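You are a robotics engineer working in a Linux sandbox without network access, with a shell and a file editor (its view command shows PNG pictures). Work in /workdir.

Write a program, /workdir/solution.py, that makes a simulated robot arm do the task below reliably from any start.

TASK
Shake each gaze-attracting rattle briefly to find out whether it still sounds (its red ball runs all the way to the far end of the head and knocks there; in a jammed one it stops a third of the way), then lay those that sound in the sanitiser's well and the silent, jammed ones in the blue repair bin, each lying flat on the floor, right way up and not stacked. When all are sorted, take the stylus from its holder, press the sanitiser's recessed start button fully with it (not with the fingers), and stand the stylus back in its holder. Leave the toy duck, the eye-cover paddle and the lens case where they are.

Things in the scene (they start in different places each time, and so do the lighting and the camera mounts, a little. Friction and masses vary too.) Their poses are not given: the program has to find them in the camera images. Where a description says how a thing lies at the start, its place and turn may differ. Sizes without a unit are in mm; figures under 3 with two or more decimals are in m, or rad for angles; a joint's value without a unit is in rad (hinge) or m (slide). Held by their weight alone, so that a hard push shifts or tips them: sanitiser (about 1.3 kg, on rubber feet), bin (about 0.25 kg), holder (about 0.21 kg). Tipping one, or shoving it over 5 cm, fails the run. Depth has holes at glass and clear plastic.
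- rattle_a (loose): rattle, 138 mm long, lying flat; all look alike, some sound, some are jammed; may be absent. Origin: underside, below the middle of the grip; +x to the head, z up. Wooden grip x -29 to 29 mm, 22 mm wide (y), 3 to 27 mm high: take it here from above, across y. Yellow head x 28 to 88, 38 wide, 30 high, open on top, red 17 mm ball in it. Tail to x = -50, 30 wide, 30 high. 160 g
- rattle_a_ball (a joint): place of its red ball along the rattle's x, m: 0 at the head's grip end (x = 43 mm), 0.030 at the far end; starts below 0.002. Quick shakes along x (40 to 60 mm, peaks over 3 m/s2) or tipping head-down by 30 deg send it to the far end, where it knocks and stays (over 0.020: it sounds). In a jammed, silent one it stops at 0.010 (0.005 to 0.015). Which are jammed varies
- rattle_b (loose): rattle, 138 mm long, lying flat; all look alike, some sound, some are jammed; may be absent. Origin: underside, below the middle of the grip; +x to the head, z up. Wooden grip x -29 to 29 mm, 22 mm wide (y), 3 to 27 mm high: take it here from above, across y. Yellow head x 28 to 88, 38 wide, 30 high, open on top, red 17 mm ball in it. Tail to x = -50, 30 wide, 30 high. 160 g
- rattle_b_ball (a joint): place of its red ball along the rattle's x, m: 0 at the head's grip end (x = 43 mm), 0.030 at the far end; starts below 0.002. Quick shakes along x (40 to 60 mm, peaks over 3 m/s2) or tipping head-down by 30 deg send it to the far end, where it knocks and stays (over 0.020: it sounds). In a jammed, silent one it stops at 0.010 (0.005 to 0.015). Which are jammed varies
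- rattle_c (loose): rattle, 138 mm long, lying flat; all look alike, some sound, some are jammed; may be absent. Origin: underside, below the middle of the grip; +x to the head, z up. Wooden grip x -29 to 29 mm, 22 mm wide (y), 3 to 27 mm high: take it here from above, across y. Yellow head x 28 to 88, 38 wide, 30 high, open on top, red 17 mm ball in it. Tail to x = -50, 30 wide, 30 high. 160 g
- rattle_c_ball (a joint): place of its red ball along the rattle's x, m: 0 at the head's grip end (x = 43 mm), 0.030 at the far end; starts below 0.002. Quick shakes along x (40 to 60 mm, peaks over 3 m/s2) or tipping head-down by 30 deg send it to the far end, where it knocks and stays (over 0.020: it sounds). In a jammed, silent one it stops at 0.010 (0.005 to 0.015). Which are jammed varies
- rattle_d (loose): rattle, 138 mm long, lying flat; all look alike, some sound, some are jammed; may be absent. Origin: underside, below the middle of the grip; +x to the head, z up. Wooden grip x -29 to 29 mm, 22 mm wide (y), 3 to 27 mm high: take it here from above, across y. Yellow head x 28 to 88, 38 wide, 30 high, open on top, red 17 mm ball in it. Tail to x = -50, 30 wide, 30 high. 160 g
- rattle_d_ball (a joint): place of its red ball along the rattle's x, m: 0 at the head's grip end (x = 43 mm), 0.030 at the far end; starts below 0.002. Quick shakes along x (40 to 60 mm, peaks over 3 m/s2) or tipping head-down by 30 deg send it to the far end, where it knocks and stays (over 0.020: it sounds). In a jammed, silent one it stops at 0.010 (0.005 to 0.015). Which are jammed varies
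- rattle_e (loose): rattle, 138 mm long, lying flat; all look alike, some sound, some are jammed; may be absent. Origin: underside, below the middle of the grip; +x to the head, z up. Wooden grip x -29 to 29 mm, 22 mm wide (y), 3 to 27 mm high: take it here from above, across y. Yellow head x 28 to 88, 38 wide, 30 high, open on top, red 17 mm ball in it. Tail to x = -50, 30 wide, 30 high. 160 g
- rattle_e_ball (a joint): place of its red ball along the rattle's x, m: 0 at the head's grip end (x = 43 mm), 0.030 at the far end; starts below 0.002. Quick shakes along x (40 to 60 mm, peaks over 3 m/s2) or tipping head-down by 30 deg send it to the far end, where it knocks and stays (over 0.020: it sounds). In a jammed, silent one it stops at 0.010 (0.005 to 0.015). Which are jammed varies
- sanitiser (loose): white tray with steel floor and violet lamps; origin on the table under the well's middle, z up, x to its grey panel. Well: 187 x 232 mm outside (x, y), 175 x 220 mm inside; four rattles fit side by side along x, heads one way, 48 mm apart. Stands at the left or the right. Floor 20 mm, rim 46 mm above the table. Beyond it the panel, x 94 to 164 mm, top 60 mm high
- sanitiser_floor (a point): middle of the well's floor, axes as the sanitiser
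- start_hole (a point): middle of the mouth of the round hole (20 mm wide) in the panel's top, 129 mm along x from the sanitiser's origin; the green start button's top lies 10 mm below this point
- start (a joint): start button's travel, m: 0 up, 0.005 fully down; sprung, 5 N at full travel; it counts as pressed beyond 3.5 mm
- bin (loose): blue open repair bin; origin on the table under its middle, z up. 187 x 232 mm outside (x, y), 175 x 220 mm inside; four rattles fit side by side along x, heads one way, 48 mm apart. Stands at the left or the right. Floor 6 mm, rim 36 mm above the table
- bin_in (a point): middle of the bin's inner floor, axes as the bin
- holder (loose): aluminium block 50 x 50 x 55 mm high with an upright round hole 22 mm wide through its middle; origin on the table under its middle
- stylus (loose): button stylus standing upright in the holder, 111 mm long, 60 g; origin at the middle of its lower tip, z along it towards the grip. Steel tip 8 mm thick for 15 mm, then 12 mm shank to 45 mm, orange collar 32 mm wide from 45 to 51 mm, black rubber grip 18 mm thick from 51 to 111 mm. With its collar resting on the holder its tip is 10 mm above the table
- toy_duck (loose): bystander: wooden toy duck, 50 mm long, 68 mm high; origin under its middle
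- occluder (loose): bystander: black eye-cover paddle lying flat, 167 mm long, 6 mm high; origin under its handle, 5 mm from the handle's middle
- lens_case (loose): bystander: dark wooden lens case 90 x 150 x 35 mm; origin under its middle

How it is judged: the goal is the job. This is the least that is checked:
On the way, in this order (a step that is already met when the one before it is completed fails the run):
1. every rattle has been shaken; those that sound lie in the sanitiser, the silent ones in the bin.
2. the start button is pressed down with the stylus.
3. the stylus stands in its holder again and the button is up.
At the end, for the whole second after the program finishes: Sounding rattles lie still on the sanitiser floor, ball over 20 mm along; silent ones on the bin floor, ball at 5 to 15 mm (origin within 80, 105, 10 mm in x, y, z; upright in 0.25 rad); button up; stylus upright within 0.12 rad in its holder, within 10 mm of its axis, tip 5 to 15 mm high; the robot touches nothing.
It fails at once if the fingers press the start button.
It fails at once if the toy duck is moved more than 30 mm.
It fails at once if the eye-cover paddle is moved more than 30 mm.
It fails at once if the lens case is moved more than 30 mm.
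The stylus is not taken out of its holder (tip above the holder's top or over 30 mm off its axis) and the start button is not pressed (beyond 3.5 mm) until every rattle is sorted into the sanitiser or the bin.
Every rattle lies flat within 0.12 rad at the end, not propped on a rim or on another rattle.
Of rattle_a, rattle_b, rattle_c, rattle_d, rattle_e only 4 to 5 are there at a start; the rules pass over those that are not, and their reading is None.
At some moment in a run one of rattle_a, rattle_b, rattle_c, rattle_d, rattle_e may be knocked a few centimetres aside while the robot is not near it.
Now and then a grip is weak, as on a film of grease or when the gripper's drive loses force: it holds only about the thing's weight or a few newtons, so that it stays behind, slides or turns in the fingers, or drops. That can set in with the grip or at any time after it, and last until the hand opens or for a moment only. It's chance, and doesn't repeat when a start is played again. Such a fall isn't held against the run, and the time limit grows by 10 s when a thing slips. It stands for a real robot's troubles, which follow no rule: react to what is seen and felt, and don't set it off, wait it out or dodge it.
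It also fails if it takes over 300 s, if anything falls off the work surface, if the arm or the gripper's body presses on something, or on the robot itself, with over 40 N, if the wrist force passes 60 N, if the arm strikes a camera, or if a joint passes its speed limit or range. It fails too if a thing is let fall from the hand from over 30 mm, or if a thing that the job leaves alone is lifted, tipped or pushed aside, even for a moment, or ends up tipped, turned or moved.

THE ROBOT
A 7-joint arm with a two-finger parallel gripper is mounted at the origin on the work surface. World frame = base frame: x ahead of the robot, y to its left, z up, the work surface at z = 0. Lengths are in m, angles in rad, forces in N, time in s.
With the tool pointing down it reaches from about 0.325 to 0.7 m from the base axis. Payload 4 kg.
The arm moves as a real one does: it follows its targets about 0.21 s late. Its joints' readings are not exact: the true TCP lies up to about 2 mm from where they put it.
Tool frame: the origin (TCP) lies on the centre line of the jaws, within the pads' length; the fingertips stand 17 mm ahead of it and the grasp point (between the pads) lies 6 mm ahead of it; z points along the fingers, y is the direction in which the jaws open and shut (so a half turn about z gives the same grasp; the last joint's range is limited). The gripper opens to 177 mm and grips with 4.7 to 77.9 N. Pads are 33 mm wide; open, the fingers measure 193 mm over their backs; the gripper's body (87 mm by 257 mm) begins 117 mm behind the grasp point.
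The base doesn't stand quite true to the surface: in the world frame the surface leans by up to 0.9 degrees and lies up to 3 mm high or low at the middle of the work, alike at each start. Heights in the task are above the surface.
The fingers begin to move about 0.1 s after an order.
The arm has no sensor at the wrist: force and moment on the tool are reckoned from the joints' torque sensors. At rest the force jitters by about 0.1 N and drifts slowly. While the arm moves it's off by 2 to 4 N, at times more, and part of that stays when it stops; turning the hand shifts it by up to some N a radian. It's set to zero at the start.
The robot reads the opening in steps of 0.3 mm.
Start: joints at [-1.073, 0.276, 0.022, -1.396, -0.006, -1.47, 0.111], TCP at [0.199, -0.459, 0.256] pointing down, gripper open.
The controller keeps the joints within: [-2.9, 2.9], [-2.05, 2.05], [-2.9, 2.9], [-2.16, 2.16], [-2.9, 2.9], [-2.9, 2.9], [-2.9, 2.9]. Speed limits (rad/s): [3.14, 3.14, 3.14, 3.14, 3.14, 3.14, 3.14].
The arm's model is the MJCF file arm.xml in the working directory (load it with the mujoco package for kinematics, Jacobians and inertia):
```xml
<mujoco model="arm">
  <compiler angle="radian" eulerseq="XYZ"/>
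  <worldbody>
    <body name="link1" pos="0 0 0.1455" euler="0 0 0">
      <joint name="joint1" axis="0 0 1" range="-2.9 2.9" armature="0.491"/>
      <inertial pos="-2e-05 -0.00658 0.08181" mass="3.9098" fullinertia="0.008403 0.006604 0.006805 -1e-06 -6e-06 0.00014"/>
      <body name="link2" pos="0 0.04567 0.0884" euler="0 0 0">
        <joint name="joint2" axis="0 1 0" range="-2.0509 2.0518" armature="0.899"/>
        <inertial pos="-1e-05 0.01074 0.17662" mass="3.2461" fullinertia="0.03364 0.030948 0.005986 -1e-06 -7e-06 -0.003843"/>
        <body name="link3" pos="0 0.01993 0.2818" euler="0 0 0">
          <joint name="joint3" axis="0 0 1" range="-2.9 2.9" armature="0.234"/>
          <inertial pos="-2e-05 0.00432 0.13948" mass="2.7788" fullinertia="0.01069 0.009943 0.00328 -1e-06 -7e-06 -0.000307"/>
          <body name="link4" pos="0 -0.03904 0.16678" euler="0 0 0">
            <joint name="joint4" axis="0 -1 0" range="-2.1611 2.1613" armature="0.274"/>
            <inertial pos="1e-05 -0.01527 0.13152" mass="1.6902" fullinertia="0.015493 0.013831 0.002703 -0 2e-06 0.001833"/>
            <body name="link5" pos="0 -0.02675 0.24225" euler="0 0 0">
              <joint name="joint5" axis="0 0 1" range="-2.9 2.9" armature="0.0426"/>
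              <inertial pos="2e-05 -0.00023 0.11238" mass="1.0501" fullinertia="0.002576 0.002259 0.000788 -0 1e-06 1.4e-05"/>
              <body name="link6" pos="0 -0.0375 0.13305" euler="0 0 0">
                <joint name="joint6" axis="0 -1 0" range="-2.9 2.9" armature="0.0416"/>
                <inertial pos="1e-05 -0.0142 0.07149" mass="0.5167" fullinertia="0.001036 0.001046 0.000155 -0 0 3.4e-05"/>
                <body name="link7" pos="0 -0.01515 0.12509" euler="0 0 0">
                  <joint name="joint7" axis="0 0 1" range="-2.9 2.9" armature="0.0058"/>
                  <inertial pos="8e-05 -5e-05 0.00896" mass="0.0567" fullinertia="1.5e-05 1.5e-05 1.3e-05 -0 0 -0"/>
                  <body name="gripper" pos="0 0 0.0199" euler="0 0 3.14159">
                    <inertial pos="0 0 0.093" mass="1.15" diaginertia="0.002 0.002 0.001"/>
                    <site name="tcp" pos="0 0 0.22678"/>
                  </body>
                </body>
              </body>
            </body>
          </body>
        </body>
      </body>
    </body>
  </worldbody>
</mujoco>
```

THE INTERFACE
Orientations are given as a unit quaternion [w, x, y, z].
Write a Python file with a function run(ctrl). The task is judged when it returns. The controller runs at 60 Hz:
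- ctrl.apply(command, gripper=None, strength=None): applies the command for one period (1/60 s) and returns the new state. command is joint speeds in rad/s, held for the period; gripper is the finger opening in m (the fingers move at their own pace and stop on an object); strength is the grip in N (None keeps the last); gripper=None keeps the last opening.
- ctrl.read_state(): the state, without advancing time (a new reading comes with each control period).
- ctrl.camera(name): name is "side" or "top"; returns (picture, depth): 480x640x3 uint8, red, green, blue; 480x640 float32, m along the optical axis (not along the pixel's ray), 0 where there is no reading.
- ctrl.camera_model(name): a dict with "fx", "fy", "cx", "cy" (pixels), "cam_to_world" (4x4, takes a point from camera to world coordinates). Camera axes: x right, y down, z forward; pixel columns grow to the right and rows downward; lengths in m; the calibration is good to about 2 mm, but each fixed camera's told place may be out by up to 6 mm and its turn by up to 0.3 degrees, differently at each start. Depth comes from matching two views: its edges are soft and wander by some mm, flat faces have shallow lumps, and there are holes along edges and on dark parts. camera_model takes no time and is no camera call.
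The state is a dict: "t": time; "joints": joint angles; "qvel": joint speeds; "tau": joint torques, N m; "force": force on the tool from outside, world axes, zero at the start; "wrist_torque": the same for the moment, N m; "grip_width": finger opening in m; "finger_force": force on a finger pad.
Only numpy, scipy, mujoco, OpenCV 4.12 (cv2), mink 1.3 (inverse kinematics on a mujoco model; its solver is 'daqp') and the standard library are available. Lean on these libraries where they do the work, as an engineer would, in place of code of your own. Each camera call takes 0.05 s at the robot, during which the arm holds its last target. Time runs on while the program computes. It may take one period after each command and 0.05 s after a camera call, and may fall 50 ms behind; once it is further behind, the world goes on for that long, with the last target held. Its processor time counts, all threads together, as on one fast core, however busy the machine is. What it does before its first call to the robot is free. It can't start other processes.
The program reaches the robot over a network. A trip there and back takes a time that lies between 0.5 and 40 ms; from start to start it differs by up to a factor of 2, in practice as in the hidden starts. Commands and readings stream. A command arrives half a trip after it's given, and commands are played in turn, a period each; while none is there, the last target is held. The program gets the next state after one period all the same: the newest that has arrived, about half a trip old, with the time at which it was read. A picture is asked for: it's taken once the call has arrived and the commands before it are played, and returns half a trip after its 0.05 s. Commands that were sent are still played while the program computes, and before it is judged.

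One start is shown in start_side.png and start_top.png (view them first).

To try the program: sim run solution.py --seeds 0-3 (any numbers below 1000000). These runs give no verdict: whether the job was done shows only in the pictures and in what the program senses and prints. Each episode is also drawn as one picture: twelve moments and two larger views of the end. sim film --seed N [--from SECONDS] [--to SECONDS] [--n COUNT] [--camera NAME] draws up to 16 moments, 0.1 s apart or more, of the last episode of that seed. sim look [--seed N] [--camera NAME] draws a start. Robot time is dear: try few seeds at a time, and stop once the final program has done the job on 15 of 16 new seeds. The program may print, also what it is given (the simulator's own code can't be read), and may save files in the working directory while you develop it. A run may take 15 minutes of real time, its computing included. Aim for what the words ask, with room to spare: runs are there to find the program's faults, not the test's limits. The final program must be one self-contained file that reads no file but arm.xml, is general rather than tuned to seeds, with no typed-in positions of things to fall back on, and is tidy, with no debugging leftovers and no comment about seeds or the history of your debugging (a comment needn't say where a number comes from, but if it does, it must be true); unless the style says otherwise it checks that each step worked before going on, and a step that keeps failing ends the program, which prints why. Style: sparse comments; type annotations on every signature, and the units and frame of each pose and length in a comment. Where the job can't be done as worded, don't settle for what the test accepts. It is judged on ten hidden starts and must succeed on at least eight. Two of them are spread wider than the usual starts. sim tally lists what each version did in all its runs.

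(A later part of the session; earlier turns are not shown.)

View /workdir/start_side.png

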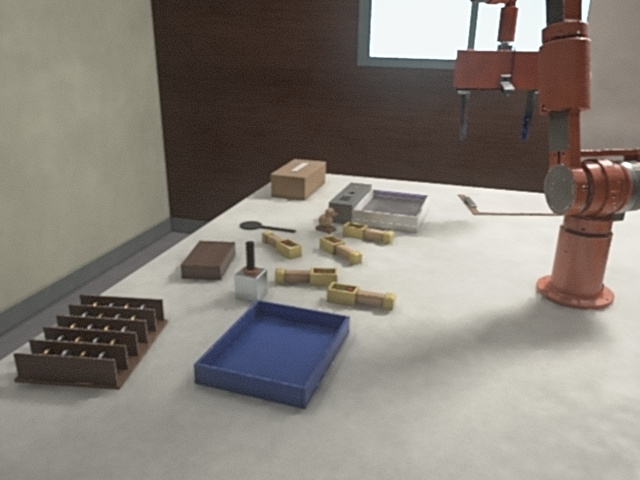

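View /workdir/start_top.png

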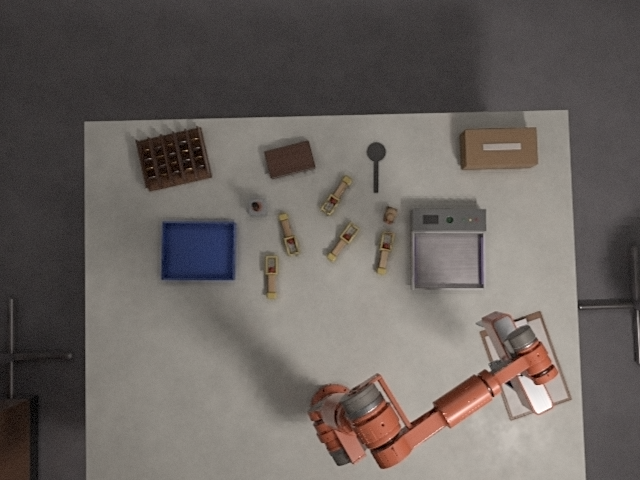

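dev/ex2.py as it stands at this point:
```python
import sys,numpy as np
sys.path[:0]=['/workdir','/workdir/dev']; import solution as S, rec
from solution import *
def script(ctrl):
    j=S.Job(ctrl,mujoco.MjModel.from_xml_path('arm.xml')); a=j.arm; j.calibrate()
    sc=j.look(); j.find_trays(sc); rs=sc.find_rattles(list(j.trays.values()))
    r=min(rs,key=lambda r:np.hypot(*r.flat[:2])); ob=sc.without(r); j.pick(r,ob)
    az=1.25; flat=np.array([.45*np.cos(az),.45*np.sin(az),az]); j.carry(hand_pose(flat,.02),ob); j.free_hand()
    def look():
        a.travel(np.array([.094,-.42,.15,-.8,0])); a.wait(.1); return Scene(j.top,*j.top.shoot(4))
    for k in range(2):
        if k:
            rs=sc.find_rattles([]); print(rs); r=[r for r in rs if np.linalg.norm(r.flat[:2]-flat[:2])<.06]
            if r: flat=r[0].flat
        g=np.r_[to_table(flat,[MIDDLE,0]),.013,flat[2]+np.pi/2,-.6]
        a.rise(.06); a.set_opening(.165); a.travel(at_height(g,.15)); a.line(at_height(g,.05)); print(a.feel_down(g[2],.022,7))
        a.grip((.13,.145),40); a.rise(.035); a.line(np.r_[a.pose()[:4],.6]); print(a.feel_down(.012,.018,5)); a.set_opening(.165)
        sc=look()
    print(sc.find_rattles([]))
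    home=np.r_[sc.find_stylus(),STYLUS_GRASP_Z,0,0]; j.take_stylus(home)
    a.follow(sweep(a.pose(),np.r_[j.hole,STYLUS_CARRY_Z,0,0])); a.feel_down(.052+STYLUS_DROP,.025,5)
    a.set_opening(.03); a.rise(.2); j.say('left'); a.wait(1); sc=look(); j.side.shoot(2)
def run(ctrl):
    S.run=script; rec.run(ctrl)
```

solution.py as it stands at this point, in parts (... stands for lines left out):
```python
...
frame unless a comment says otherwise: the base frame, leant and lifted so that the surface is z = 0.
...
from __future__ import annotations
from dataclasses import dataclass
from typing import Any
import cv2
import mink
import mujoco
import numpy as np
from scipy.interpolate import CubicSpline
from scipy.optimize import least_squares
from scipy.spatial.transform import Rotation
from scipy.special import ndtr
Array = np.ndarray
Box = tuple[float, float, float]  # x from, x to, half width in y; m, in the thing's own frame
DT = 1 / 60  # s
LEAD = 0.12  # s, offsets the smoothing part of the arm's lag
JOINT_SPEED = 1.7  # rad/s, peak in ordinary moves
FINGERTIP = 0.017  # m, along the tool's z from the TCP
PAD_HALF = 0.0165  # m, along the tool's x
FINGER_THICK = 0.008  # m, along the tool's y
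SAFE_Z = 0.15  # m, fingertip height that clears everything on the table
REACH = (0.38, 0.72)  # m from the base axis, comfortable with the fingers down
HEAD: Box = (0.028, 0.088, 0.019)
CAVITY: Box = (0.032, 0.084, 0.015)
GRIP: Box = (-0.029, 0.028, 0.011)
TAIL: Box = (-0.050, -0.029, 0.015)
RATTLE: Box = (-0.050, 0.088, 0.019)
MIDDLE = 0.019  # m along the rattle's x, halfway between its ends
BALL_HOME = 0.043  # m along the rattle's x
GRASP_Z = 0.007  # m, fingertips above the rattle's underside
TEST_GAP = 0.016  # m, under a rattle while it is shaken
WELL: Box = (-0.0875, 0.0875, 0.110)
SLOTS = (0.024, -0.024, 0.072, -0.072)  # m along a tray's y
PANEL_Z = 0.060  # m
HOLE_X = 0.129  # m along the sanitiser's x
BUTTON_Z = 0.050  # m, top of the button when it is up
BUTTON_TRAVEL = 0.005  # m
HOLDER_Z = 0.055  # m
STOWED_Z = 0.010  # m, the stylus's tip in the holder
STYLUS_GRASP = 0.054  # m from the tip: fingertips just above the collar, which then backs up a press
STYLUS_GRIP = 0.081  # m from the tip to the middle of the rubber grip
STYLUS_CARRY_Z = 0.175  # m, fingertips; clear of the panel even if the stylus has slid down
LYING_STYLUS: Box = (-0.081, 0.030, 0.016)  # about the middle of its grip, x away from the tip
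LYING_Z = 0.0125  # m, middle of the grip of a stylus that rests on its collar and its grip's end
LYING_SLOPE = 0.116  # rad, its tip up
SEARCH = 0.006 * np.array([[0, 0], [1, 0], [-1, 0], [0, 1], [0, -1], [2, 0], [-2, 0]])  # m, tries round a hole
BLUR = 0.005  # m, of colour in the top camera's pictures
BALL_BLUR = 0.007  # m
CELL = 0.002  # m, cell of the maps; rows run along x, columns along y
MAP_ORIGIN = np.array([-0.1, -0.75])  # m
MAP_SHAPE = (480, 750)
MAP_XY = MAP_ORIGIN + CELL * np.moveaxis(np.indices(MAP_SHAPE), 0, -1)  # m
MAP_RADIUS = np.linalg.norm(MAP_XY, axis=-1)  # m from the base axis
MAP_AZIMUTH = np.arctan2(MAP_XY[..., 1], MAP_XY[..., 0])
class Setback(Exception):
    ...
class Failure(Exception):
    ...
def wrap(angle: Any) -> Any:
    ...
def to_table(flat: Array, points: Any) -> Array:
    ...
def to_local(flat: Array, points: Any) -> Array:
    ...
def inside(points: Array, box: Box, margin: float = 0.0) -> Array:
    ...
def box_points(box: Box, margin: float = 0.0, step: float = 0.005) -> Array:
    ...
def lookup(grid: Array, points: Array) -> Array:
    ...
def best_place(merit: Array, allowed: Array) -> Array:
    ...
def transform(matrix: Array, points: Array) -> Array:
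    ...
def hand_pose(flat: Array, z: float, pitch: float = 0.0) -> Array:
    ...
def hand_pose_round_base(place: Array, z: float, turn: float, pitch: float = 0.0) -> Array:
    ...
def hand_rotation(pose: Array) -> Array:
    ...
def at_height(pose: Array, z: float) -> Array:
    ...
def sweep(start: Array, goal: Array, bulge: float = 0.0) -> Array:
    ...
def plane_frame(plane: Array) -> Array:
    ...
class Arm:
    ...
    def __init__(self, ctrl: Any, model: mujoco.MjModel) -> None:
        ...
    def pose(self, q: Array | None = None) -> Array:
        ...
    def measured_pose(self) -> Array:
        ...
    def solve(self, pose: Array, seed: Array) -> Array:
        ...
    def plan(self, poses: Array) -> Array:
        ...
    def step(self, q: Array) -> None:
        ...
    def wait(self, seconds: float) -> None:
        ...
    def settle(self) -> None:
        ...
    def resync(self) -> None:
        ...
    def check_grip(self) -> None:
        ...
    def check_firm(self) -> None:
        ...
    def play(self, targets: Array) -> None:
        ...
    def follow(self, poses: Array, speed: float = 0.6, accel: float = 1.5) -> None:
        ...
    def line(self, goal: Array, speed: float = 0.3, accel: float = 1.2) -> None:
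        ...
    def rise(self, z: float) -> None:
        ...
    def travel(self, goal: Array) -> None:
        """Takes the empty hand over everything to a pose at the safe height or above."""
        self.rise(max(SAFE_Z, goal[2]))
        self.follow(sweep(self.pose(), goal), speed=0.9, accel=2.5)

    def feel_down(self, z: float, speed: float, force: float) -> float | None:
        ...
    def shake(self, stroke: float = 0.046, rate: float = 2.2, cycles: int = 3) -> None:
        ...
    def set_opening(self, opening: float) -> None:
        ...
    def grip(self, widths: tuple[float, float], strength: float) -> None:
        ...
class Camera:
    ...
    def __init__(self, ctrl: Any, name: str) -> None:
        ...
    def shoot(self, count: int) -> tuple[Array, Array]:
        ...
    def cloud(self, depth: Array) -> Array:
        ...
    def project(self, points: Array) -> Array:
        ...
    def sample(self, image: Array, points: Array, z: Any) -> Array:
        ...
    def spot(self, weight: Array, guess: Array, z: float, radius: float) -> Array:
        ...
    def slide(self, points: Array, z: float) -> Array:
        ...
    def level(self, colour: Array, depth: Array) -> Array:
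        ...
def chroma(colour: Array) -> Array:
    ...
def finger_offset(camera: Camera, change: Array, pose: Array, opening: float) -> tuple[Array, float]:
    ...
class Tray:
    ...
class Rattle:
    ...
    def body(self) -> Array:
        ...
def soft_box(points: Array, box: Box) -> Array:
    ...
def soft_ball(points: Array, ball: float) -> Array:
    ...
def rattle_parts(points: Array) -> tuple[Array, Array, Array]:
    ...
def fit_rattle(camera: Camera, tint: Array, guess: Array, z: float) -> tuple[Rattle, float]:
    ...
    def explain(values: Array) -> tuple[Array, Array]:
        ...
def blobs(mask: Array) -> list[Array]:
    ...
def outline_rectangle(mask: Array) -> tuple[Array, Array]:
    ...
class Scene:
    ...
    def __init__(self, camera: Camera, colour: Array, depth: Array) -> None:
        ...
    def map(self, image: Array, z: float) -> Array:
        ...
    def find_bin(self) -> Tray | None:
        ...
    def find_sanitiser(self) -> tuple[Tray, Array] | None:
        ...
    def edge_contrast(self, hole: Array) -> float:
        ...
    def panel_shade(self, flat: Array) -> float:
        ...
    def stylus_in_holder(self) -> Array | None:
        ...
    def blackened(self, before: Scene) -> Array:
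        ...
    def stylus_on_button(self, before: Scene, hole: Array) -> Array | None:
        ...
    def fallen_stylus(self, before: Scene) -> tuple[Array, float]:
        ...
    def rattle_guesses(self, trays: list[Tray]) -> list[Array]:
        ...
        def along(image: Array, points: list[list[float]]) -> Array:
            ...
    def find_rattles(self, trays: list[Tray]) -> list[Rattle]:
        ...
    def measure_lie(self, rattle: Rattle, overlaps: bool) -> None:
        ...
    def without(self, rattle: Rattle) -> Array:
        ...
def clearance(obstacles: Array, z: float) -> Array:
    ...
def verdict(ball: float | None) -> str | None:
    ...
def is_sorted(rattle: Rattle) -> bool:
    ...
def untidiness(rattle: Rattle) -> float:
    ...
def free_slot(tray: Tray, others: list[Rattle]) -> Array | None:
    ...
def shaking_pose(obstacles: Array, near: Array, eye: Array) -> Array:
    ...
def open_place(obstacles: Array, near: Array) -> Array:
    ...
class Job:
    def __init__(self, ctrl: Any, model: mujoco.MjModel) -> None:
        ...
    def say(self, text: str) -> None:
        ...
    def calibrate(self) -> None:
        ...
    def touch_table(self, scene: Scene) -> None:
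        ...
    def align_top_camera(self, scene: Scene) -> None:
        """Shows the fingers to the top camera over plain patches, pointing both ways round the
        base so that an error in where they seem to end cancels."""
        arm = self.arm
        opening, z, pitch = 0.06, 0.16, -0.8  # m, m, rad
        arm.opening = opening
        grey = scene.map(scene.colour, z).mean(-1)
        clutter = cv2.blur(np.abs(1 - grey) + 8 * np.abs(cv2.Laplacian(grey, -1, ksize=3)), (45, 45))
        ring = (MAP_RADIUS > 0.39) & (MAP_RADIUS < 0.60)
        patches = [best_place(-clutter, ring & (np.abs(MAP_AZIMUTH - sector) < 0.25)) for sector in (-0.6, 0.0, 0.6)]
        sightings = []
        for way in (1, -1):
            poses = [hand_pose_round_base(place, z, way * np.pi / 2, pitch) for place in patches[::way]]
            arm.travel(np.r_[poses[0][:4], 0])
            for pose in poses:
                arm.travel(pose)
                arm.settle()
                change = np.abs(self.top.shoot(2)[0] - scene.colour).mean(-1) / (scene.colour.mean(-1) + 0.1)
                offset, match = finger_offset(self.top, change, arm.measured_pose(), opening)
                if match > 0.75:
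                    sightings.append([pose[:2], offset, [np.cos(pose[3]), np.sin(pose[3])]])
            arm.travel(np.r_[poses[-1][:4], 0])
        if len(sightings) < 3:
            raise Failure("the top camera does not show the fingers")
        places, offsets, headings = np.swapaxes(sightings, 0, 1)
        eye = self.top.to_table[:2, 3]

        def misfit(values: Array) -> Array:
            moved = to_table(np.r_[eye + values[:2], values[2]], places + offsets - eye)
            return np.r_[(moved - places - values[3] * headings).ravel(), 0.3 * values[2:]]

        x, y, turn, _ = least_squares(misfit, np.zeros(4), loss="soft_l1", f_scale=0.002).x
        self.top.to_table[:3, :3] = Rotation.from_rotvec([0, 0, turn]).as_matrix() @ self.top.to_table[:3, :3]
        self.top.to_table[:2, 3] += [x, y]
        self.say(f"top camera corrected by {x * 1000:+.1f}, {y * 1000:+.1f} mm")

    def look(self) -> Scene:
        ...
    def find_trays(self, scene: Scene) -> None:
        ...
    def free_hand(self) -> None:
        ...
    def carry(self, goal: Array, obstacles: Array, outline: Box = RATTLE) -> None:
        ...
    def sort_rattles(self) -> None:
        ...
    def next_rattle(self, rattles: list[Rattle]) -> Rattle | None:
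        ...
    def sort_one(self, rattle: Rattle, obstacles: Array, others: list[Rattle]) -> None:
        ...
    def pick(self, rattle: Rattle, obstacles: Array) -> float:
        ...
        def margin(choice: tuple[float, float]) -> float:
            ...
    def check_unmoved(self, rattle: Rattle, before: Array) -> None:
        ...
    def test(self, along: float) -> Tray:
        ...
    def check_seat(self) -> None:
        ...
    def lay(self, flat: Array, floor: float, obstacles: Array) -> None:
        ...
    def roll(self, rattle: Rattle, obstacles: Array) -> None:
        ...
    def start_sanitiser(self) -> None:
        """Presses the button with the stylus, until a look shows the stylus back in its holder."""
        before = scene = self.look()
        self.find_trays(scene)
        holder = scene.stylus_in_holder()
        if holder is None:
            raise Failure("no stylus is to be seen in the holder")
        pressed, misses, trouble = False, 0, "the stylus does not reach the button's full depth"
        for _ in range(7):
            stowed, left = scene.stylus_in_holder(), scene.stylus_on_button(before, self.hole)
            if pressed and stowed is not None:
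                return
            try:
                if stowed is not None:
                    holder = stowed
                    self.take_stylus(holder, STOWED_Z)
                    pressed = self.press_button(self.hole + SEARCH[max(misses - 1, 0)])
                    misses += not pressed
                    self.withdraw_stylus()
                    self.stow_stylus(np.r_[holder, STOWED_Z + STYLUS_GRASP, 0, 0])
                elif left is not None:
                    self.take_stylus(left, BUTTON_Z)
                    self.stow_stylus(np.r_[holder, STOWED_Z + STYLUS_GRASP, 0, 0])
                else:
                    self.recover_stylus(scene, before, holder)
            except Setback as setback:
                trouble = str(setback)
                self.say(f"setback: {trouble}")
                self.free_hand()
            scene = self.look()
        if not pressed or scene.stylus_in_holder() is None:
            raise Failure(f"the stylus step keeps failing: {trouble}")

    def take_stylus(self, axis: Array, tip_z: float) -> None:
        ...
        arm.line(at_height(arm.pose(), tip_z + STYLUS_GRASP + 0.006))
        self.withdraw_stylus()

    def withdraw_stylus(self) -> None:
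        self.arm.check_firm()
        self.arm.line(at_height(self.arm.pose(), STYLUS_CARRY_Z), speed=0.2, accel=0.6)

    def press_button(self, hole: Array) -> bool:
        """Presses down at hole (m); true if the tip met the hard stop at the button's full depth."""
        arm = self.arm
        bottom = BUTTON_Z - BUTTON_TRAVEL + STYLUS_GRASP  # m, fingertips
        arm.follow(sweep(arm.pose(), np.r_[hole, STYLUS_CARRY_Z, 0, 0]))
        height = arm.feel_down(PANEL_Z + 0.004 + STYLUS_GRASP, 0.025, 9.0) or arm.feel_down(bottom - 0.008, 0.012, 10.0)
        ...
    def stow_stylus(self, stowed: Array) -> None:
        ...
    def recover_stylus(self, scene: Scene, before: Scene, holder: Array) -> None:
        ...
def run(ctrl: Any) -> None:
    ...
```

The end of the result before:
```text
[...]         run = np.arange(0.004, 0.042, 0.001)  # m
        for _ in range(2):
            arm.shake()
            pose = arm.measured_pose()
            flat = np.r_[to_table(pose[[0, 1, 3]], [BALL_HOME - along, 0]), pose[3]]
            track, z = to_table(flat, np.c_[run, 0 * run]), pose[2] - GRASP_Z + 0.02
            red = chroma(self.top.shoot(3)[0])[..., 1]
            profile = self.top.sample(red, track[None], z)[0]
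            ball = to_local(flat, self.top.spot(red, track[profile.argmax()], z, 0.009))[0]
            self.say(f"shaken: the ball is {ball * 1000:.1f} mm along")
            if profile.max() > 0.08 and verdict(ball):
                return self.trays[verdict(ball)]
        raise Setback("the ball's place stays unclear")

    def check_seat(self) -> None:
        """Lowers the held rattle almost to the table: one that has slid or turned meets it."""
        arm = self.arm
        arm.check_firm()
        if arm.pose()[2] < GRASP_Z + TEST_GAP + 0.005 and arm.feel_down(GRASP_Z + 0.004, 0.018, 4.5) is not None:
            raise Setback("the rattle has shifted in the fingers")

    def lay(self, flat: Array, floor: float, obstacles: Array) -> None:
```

```bash
cd /workdir; python - <<'E'
s=open('solution.py').read()
def rep(a,b):
    global s
    assert a in s,a
    s=s.replace(a,b)
rep('''        self.rise(max(SAFE_Z, goal[2]))
''','''        self.rise(max(SAFE_Z, goal[2]))
        if abs(self.pose()[4] - goal[4]) > 0.5:
            self.line(np.r_[self.pose()[:4], 0])
''')
rep("            arm.travel(np.r_[poses[-1][:4], 0])\n","")
rep("            arm.travel(np.r_[poses[0][:4], 0])\n","            arm.travel(np.r_[poses[0][:4], 0])\n            arm.line(poses[0])\n")
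open('solution.py','w').write(s)
E
cat > dev/ex3.py <<'E'
import sys,numpy as np
sys.path[:0]=['/workdir','/workdir/dev']; import solution as S, rec
from solution import *
def script(ctrl):
    mode=int(abs(ctrl.camera_model('top')['cam_to_world'][0,3])*1e6%1e4); mode={1817:0,4847:1}.get(mode,mode%2+2); print('mode',mode)
    drop=[1e9]
    class P:
        read_state=ctrl.read_state; camera=ctrl.camera; camera_model=ctrl.camera_model
        def apply(c,gripper=None,strength=None):
            if drop[0]<a.state['t']<drop[0]+.35: gripper=.028
            return ctrl.apply(c,gripper=gripper,strength=strength)
    j=S.Job(P,mujoco.MjModel.from_xml_path('arm.xml')); a=j.arm
    def once(name,delay):
        f=getattr(j,name)
        def g(*x): setattr(j,name,f); drop[0]=a.state['t']+delay; return f(*x)
        setattr(j,name,g)
    try:
        j.calibrate()
        if mode==0:
            sc=j.look(); j.find_trays(sc); r=j.next_rattle(sc.find_rattles([])); j.roll(r,sc.without(r)); once('press_button',.4)
        else:
            once('lay',{1:1.3,2:1.6,3:1.0}[mode]); once('press_button',{1:4.6,2:1.0,3:2.}[mode])
        j.sort_rattles(); j.start_sanitiser(); j.sort_rattles(); j.say('done')
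    except (Setback,Failure) as e: j.say(f'stopped {e}')
def run(ctrl):
    S.run=script; rec.run(ctrl)
E
sed -i "s/>260/>285/" dev/rec.py; time sim run dev/ex3.py --seeds 2-5
```

```text
seed 2: stopped at 285.01 s: the program stopped with an error, or used up its computing time (285.01 s, 3.98 s of it while the program computed)
  peaks (forces smoothed over 0.04 s; joint_speed as a share of its limit): {'wrist_N': 23.93, 'joint_speed': 0.65}
  printed:
    Traceback (most recent call last):
      File "/workdir/dev/ex3.py", line 26, in run
        S.run=script; rec.run(ctrl)
                      ~~~~~~~^^^^^^
      File "/workdir/dev/rec.py", line 18, in run
        try: S.run(P)
             ~~~~~^^^
      File "/workdir/dev/ex3.py", line 23, in script
        j.sort_rattles(); j.start_sanitiser(); j.sort_rattles(); j.say('done')
                          ~~~~~~~~~~~~~~~~~^^
      File "/workdir/solution.py", line 1025, in start_sanitiser
        self.stow_stylus(np.r_[holder, STOWED_Z + STYLUS_GRASP, 0, 0])
        ~~~~~~~~~~~~~~~~^^^^^^^^^^^^^^^^^^^^^^^^^^^^^^^^^^^^^^^^^^^^^^
      File "/workdir/solution.py", line 1074, in stow_stylus
        height = arm.feel_down(stowed[2] + 0.005, 0.025, 7.0) or arm.feel_down(stowed[2] - 0.008, 0.015, 5.0)
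                                                                 ~~~~~~~~~~~~~^^^^^^^^^^^^^^^^^^^^^^^^^^^^^^^
      File "/workdir/solution.py", line 309, in feel_down
        self.play(q[None])
        ~~~~~~~~~^^^^^^^^^
      File "/workdir/solution.py", line 260, in play
        self.step(q)
        ~~~~~~~~~^^^
      File "/workdir/solution.py", line 227, in step
        self.state = self.ctrl.apply(speed, gripper=self.opening, strength=self.strength)
                     ~~~~~~~~~~~~~~~^^^^^^^^^^^^^^^^^^^^^^^^^^^^^^^^^^^^^^^^^^^^^^^^^^^^^
      File "/workdir/dev/ex3.py", line 11, in apply
        return ctrl.apply(c,gripper=gripper,strength=strength)
               ~~~~~~~~~~^^^^^^^^^^^^^^^^^^^^^^^^^^^^^^^^^^^^^
      File "/workdir/dev/rec.py", line 11, in apply
        if s['t']>285: raise RuntimeError('long')
                       ^^^^^^^^^^^^^^^^^^^^^^^^^^
    RuntimeError: long
    tag 1817
    mode 0
      20.3 s  top camera corrected by -8.7, -1.7 mm
      23.4 s  a rattle is not right way up
      25.3 s  unmoved 0.999 2.96
      48.5 s  a rattle is not right way up
      51.4 s  unmoved 0.999 2.79
      74.0 s  a rattle is not right way up
      75.7 s  unmoved 1.000 3.39
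      96.8 s  a rattle is not right way up
      98.3 s  unmoved 1.000 3.44
     121.5 s  unmoved 0.999 3.03
     129.4 s  shaken: the ball is 10.8 mm along
     130.2 s  setback: the rattle has shifted in the fingers
     134.8 s  unmoved 0.999 2.44
     141.8 s  shaken: the ball is 9.4 mm along
     143.2 s  setback: the rattle has shifted in the fingers
     147.6 s  unmoved 0.998 2.44
     154.7 s  shaken: the ball is 9.4 mm along
     165.3 s  unmoved 0.999 2.82
     172.7 s  shaken: the ball is 30.3 mm along
     183.0 s  unmoved 0.999 2.92
     191.1 s  shaken: the ball is 8.3 mm along
     201.9 s  unmoved 0.999 2.30
     212.6 s  shaken: the ball is 30.2 mm along
     220.7 s  all 4 rattles lie sorted
     231.8 s  setback: the thing slipped out of the fingers
     233.4 s  the stylus has fallen
     276.8 s  button pressed, hard stop -0.4 mm from where expected
seed 3: ran (125.95 s, 2.33 s of it while the program computed)
  peaks (forces smoothed over 0.04 s; joint_speed as a share of its limit): {'wrist_N': 19.36, 'joint_speed': 0.64}
  printed:
    tag 4847
    mode 1
      21.9 s  top camera corrected by -0.4, +5.6 mm
      27.2 s  unmoved 0.995 2.10
      34.1 s  shaken: the ball is 8.7 mm along
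      37.6 s  setback: the thing slipped out of the fingers
      41.3 s  unmoved 0.998 2.36
      48.8 s  shaken: the ball is 8.5 mm along
      58.9 s  unmoved 0.999 2.78
      66.3 s  shaken: the ball is 30.2 mm along
      77.5 s  unmoved 0.997 2.36
      85.0 s  shaken: the ball is 29.3 mm along
      94.2 s  all 4 rattles lie sorted
     110.7 s  button pressed, hard stop -0.4 mm from where expected
     124.1 s  all 4 rattles lie sorted
     124.1 s  done
seed 4: ran (187.76 s, 2.62 s of it while the program computed)
  peaks (forces smoothed over 0.04 s; joint_speed as a share of its limit): {'wrist_N': 20.22, 'joint_speed': 0.67}
  printed:
    tag 1445
    mode 3
      19.5 s  top camera corrected by +4.7, -0.9 mm
      24.3 s  unmoved 0.996 2.69
      34.1 s  shaken: the ball is 12.1 mm along
      37.0 s  setback: the thing slipped out of the fingers
      42.0 s  unmoved 0.995 1.98
      49.5 s  shaken: the ball is 7.9 mm along
      59.8 s  unmoved 0.998 2.64
      69.2 s  shaken: the ball is 33.2 mm along
      79.3 s  unmoved 0.999 2.21
      87.3 s  shaken: the ball is 11.0 mm along
      98.3 s  unmoved 0.992 1.83
     107.6 s  shaken: the ball is 32.7 mm along
     115.9 s  all 4 rattles lie sorted
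     128.3 s  setback: the thing slipped out of the fingers
     129.8 s  the stylus has fallen
     172.4 s  button pressed, hard stop -0.3 mm from where expected
     185.9 s  all 4 rattles lie sorted
     185.9 s  done
seed 5: ran (181.15 s, 2.67 s of it while the program computed)
  peaks (forces smoothed over 0.04 s; joint_speed as a share of its limit): {'wrist_N': 20.9, 'joint_speed': 0.69}
  printed:
    tag 0347
    mode 3
      19.0 s  top camera corrected by +0.7, -2.5 mm
      24.2 s  unmoved 0.999 2.17
      32.1 s  shaken: the ball is 10.2 mm along
      35.2 s  setback: the thing slipped out of the fingers
      40.1 s  unmoved 0.999 2.38
      47.0 s  shaken: the ball is 8.2 mm along
      57.6 s  unmoved 0.999 2.45
      65.6 s  shaken: the ball is 30.1 mm along
      76.4 s  unmoved 0.999 2.33
      80.1 s  setback: the thing slipped out of the fingers
      84.6 s  unmoved 0.999 2.36
      95.3 s  shaken: the ball is 32.8 mm along
     105.3 s  unmoved 0.999 2.42
     113.5 s  shaken: the ball is 11.3 mm along
     122.3 s  all 4 rattles lie sorted
     135.0 s  the stylus did not reach the button's full depth
     166.2 s  button pressed, hard stop -0.0 mm from where expected
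     179.3 s  all 4 rattles lie sorted
     179.3 s  done
seed 2 drawn, picture: /workdir/pics/film_21_2.png
seed 3 drawn, picture: /workdir/pics/film_21_3.png
seed 4 drawn, picture: /workdir/pics/film_21_4.png
seed 5 drawn, picture: /workdir/pics/film_21_5.png
4 run

real	13m36.487s
user	0m0.075s
sys	0m0.005s
```

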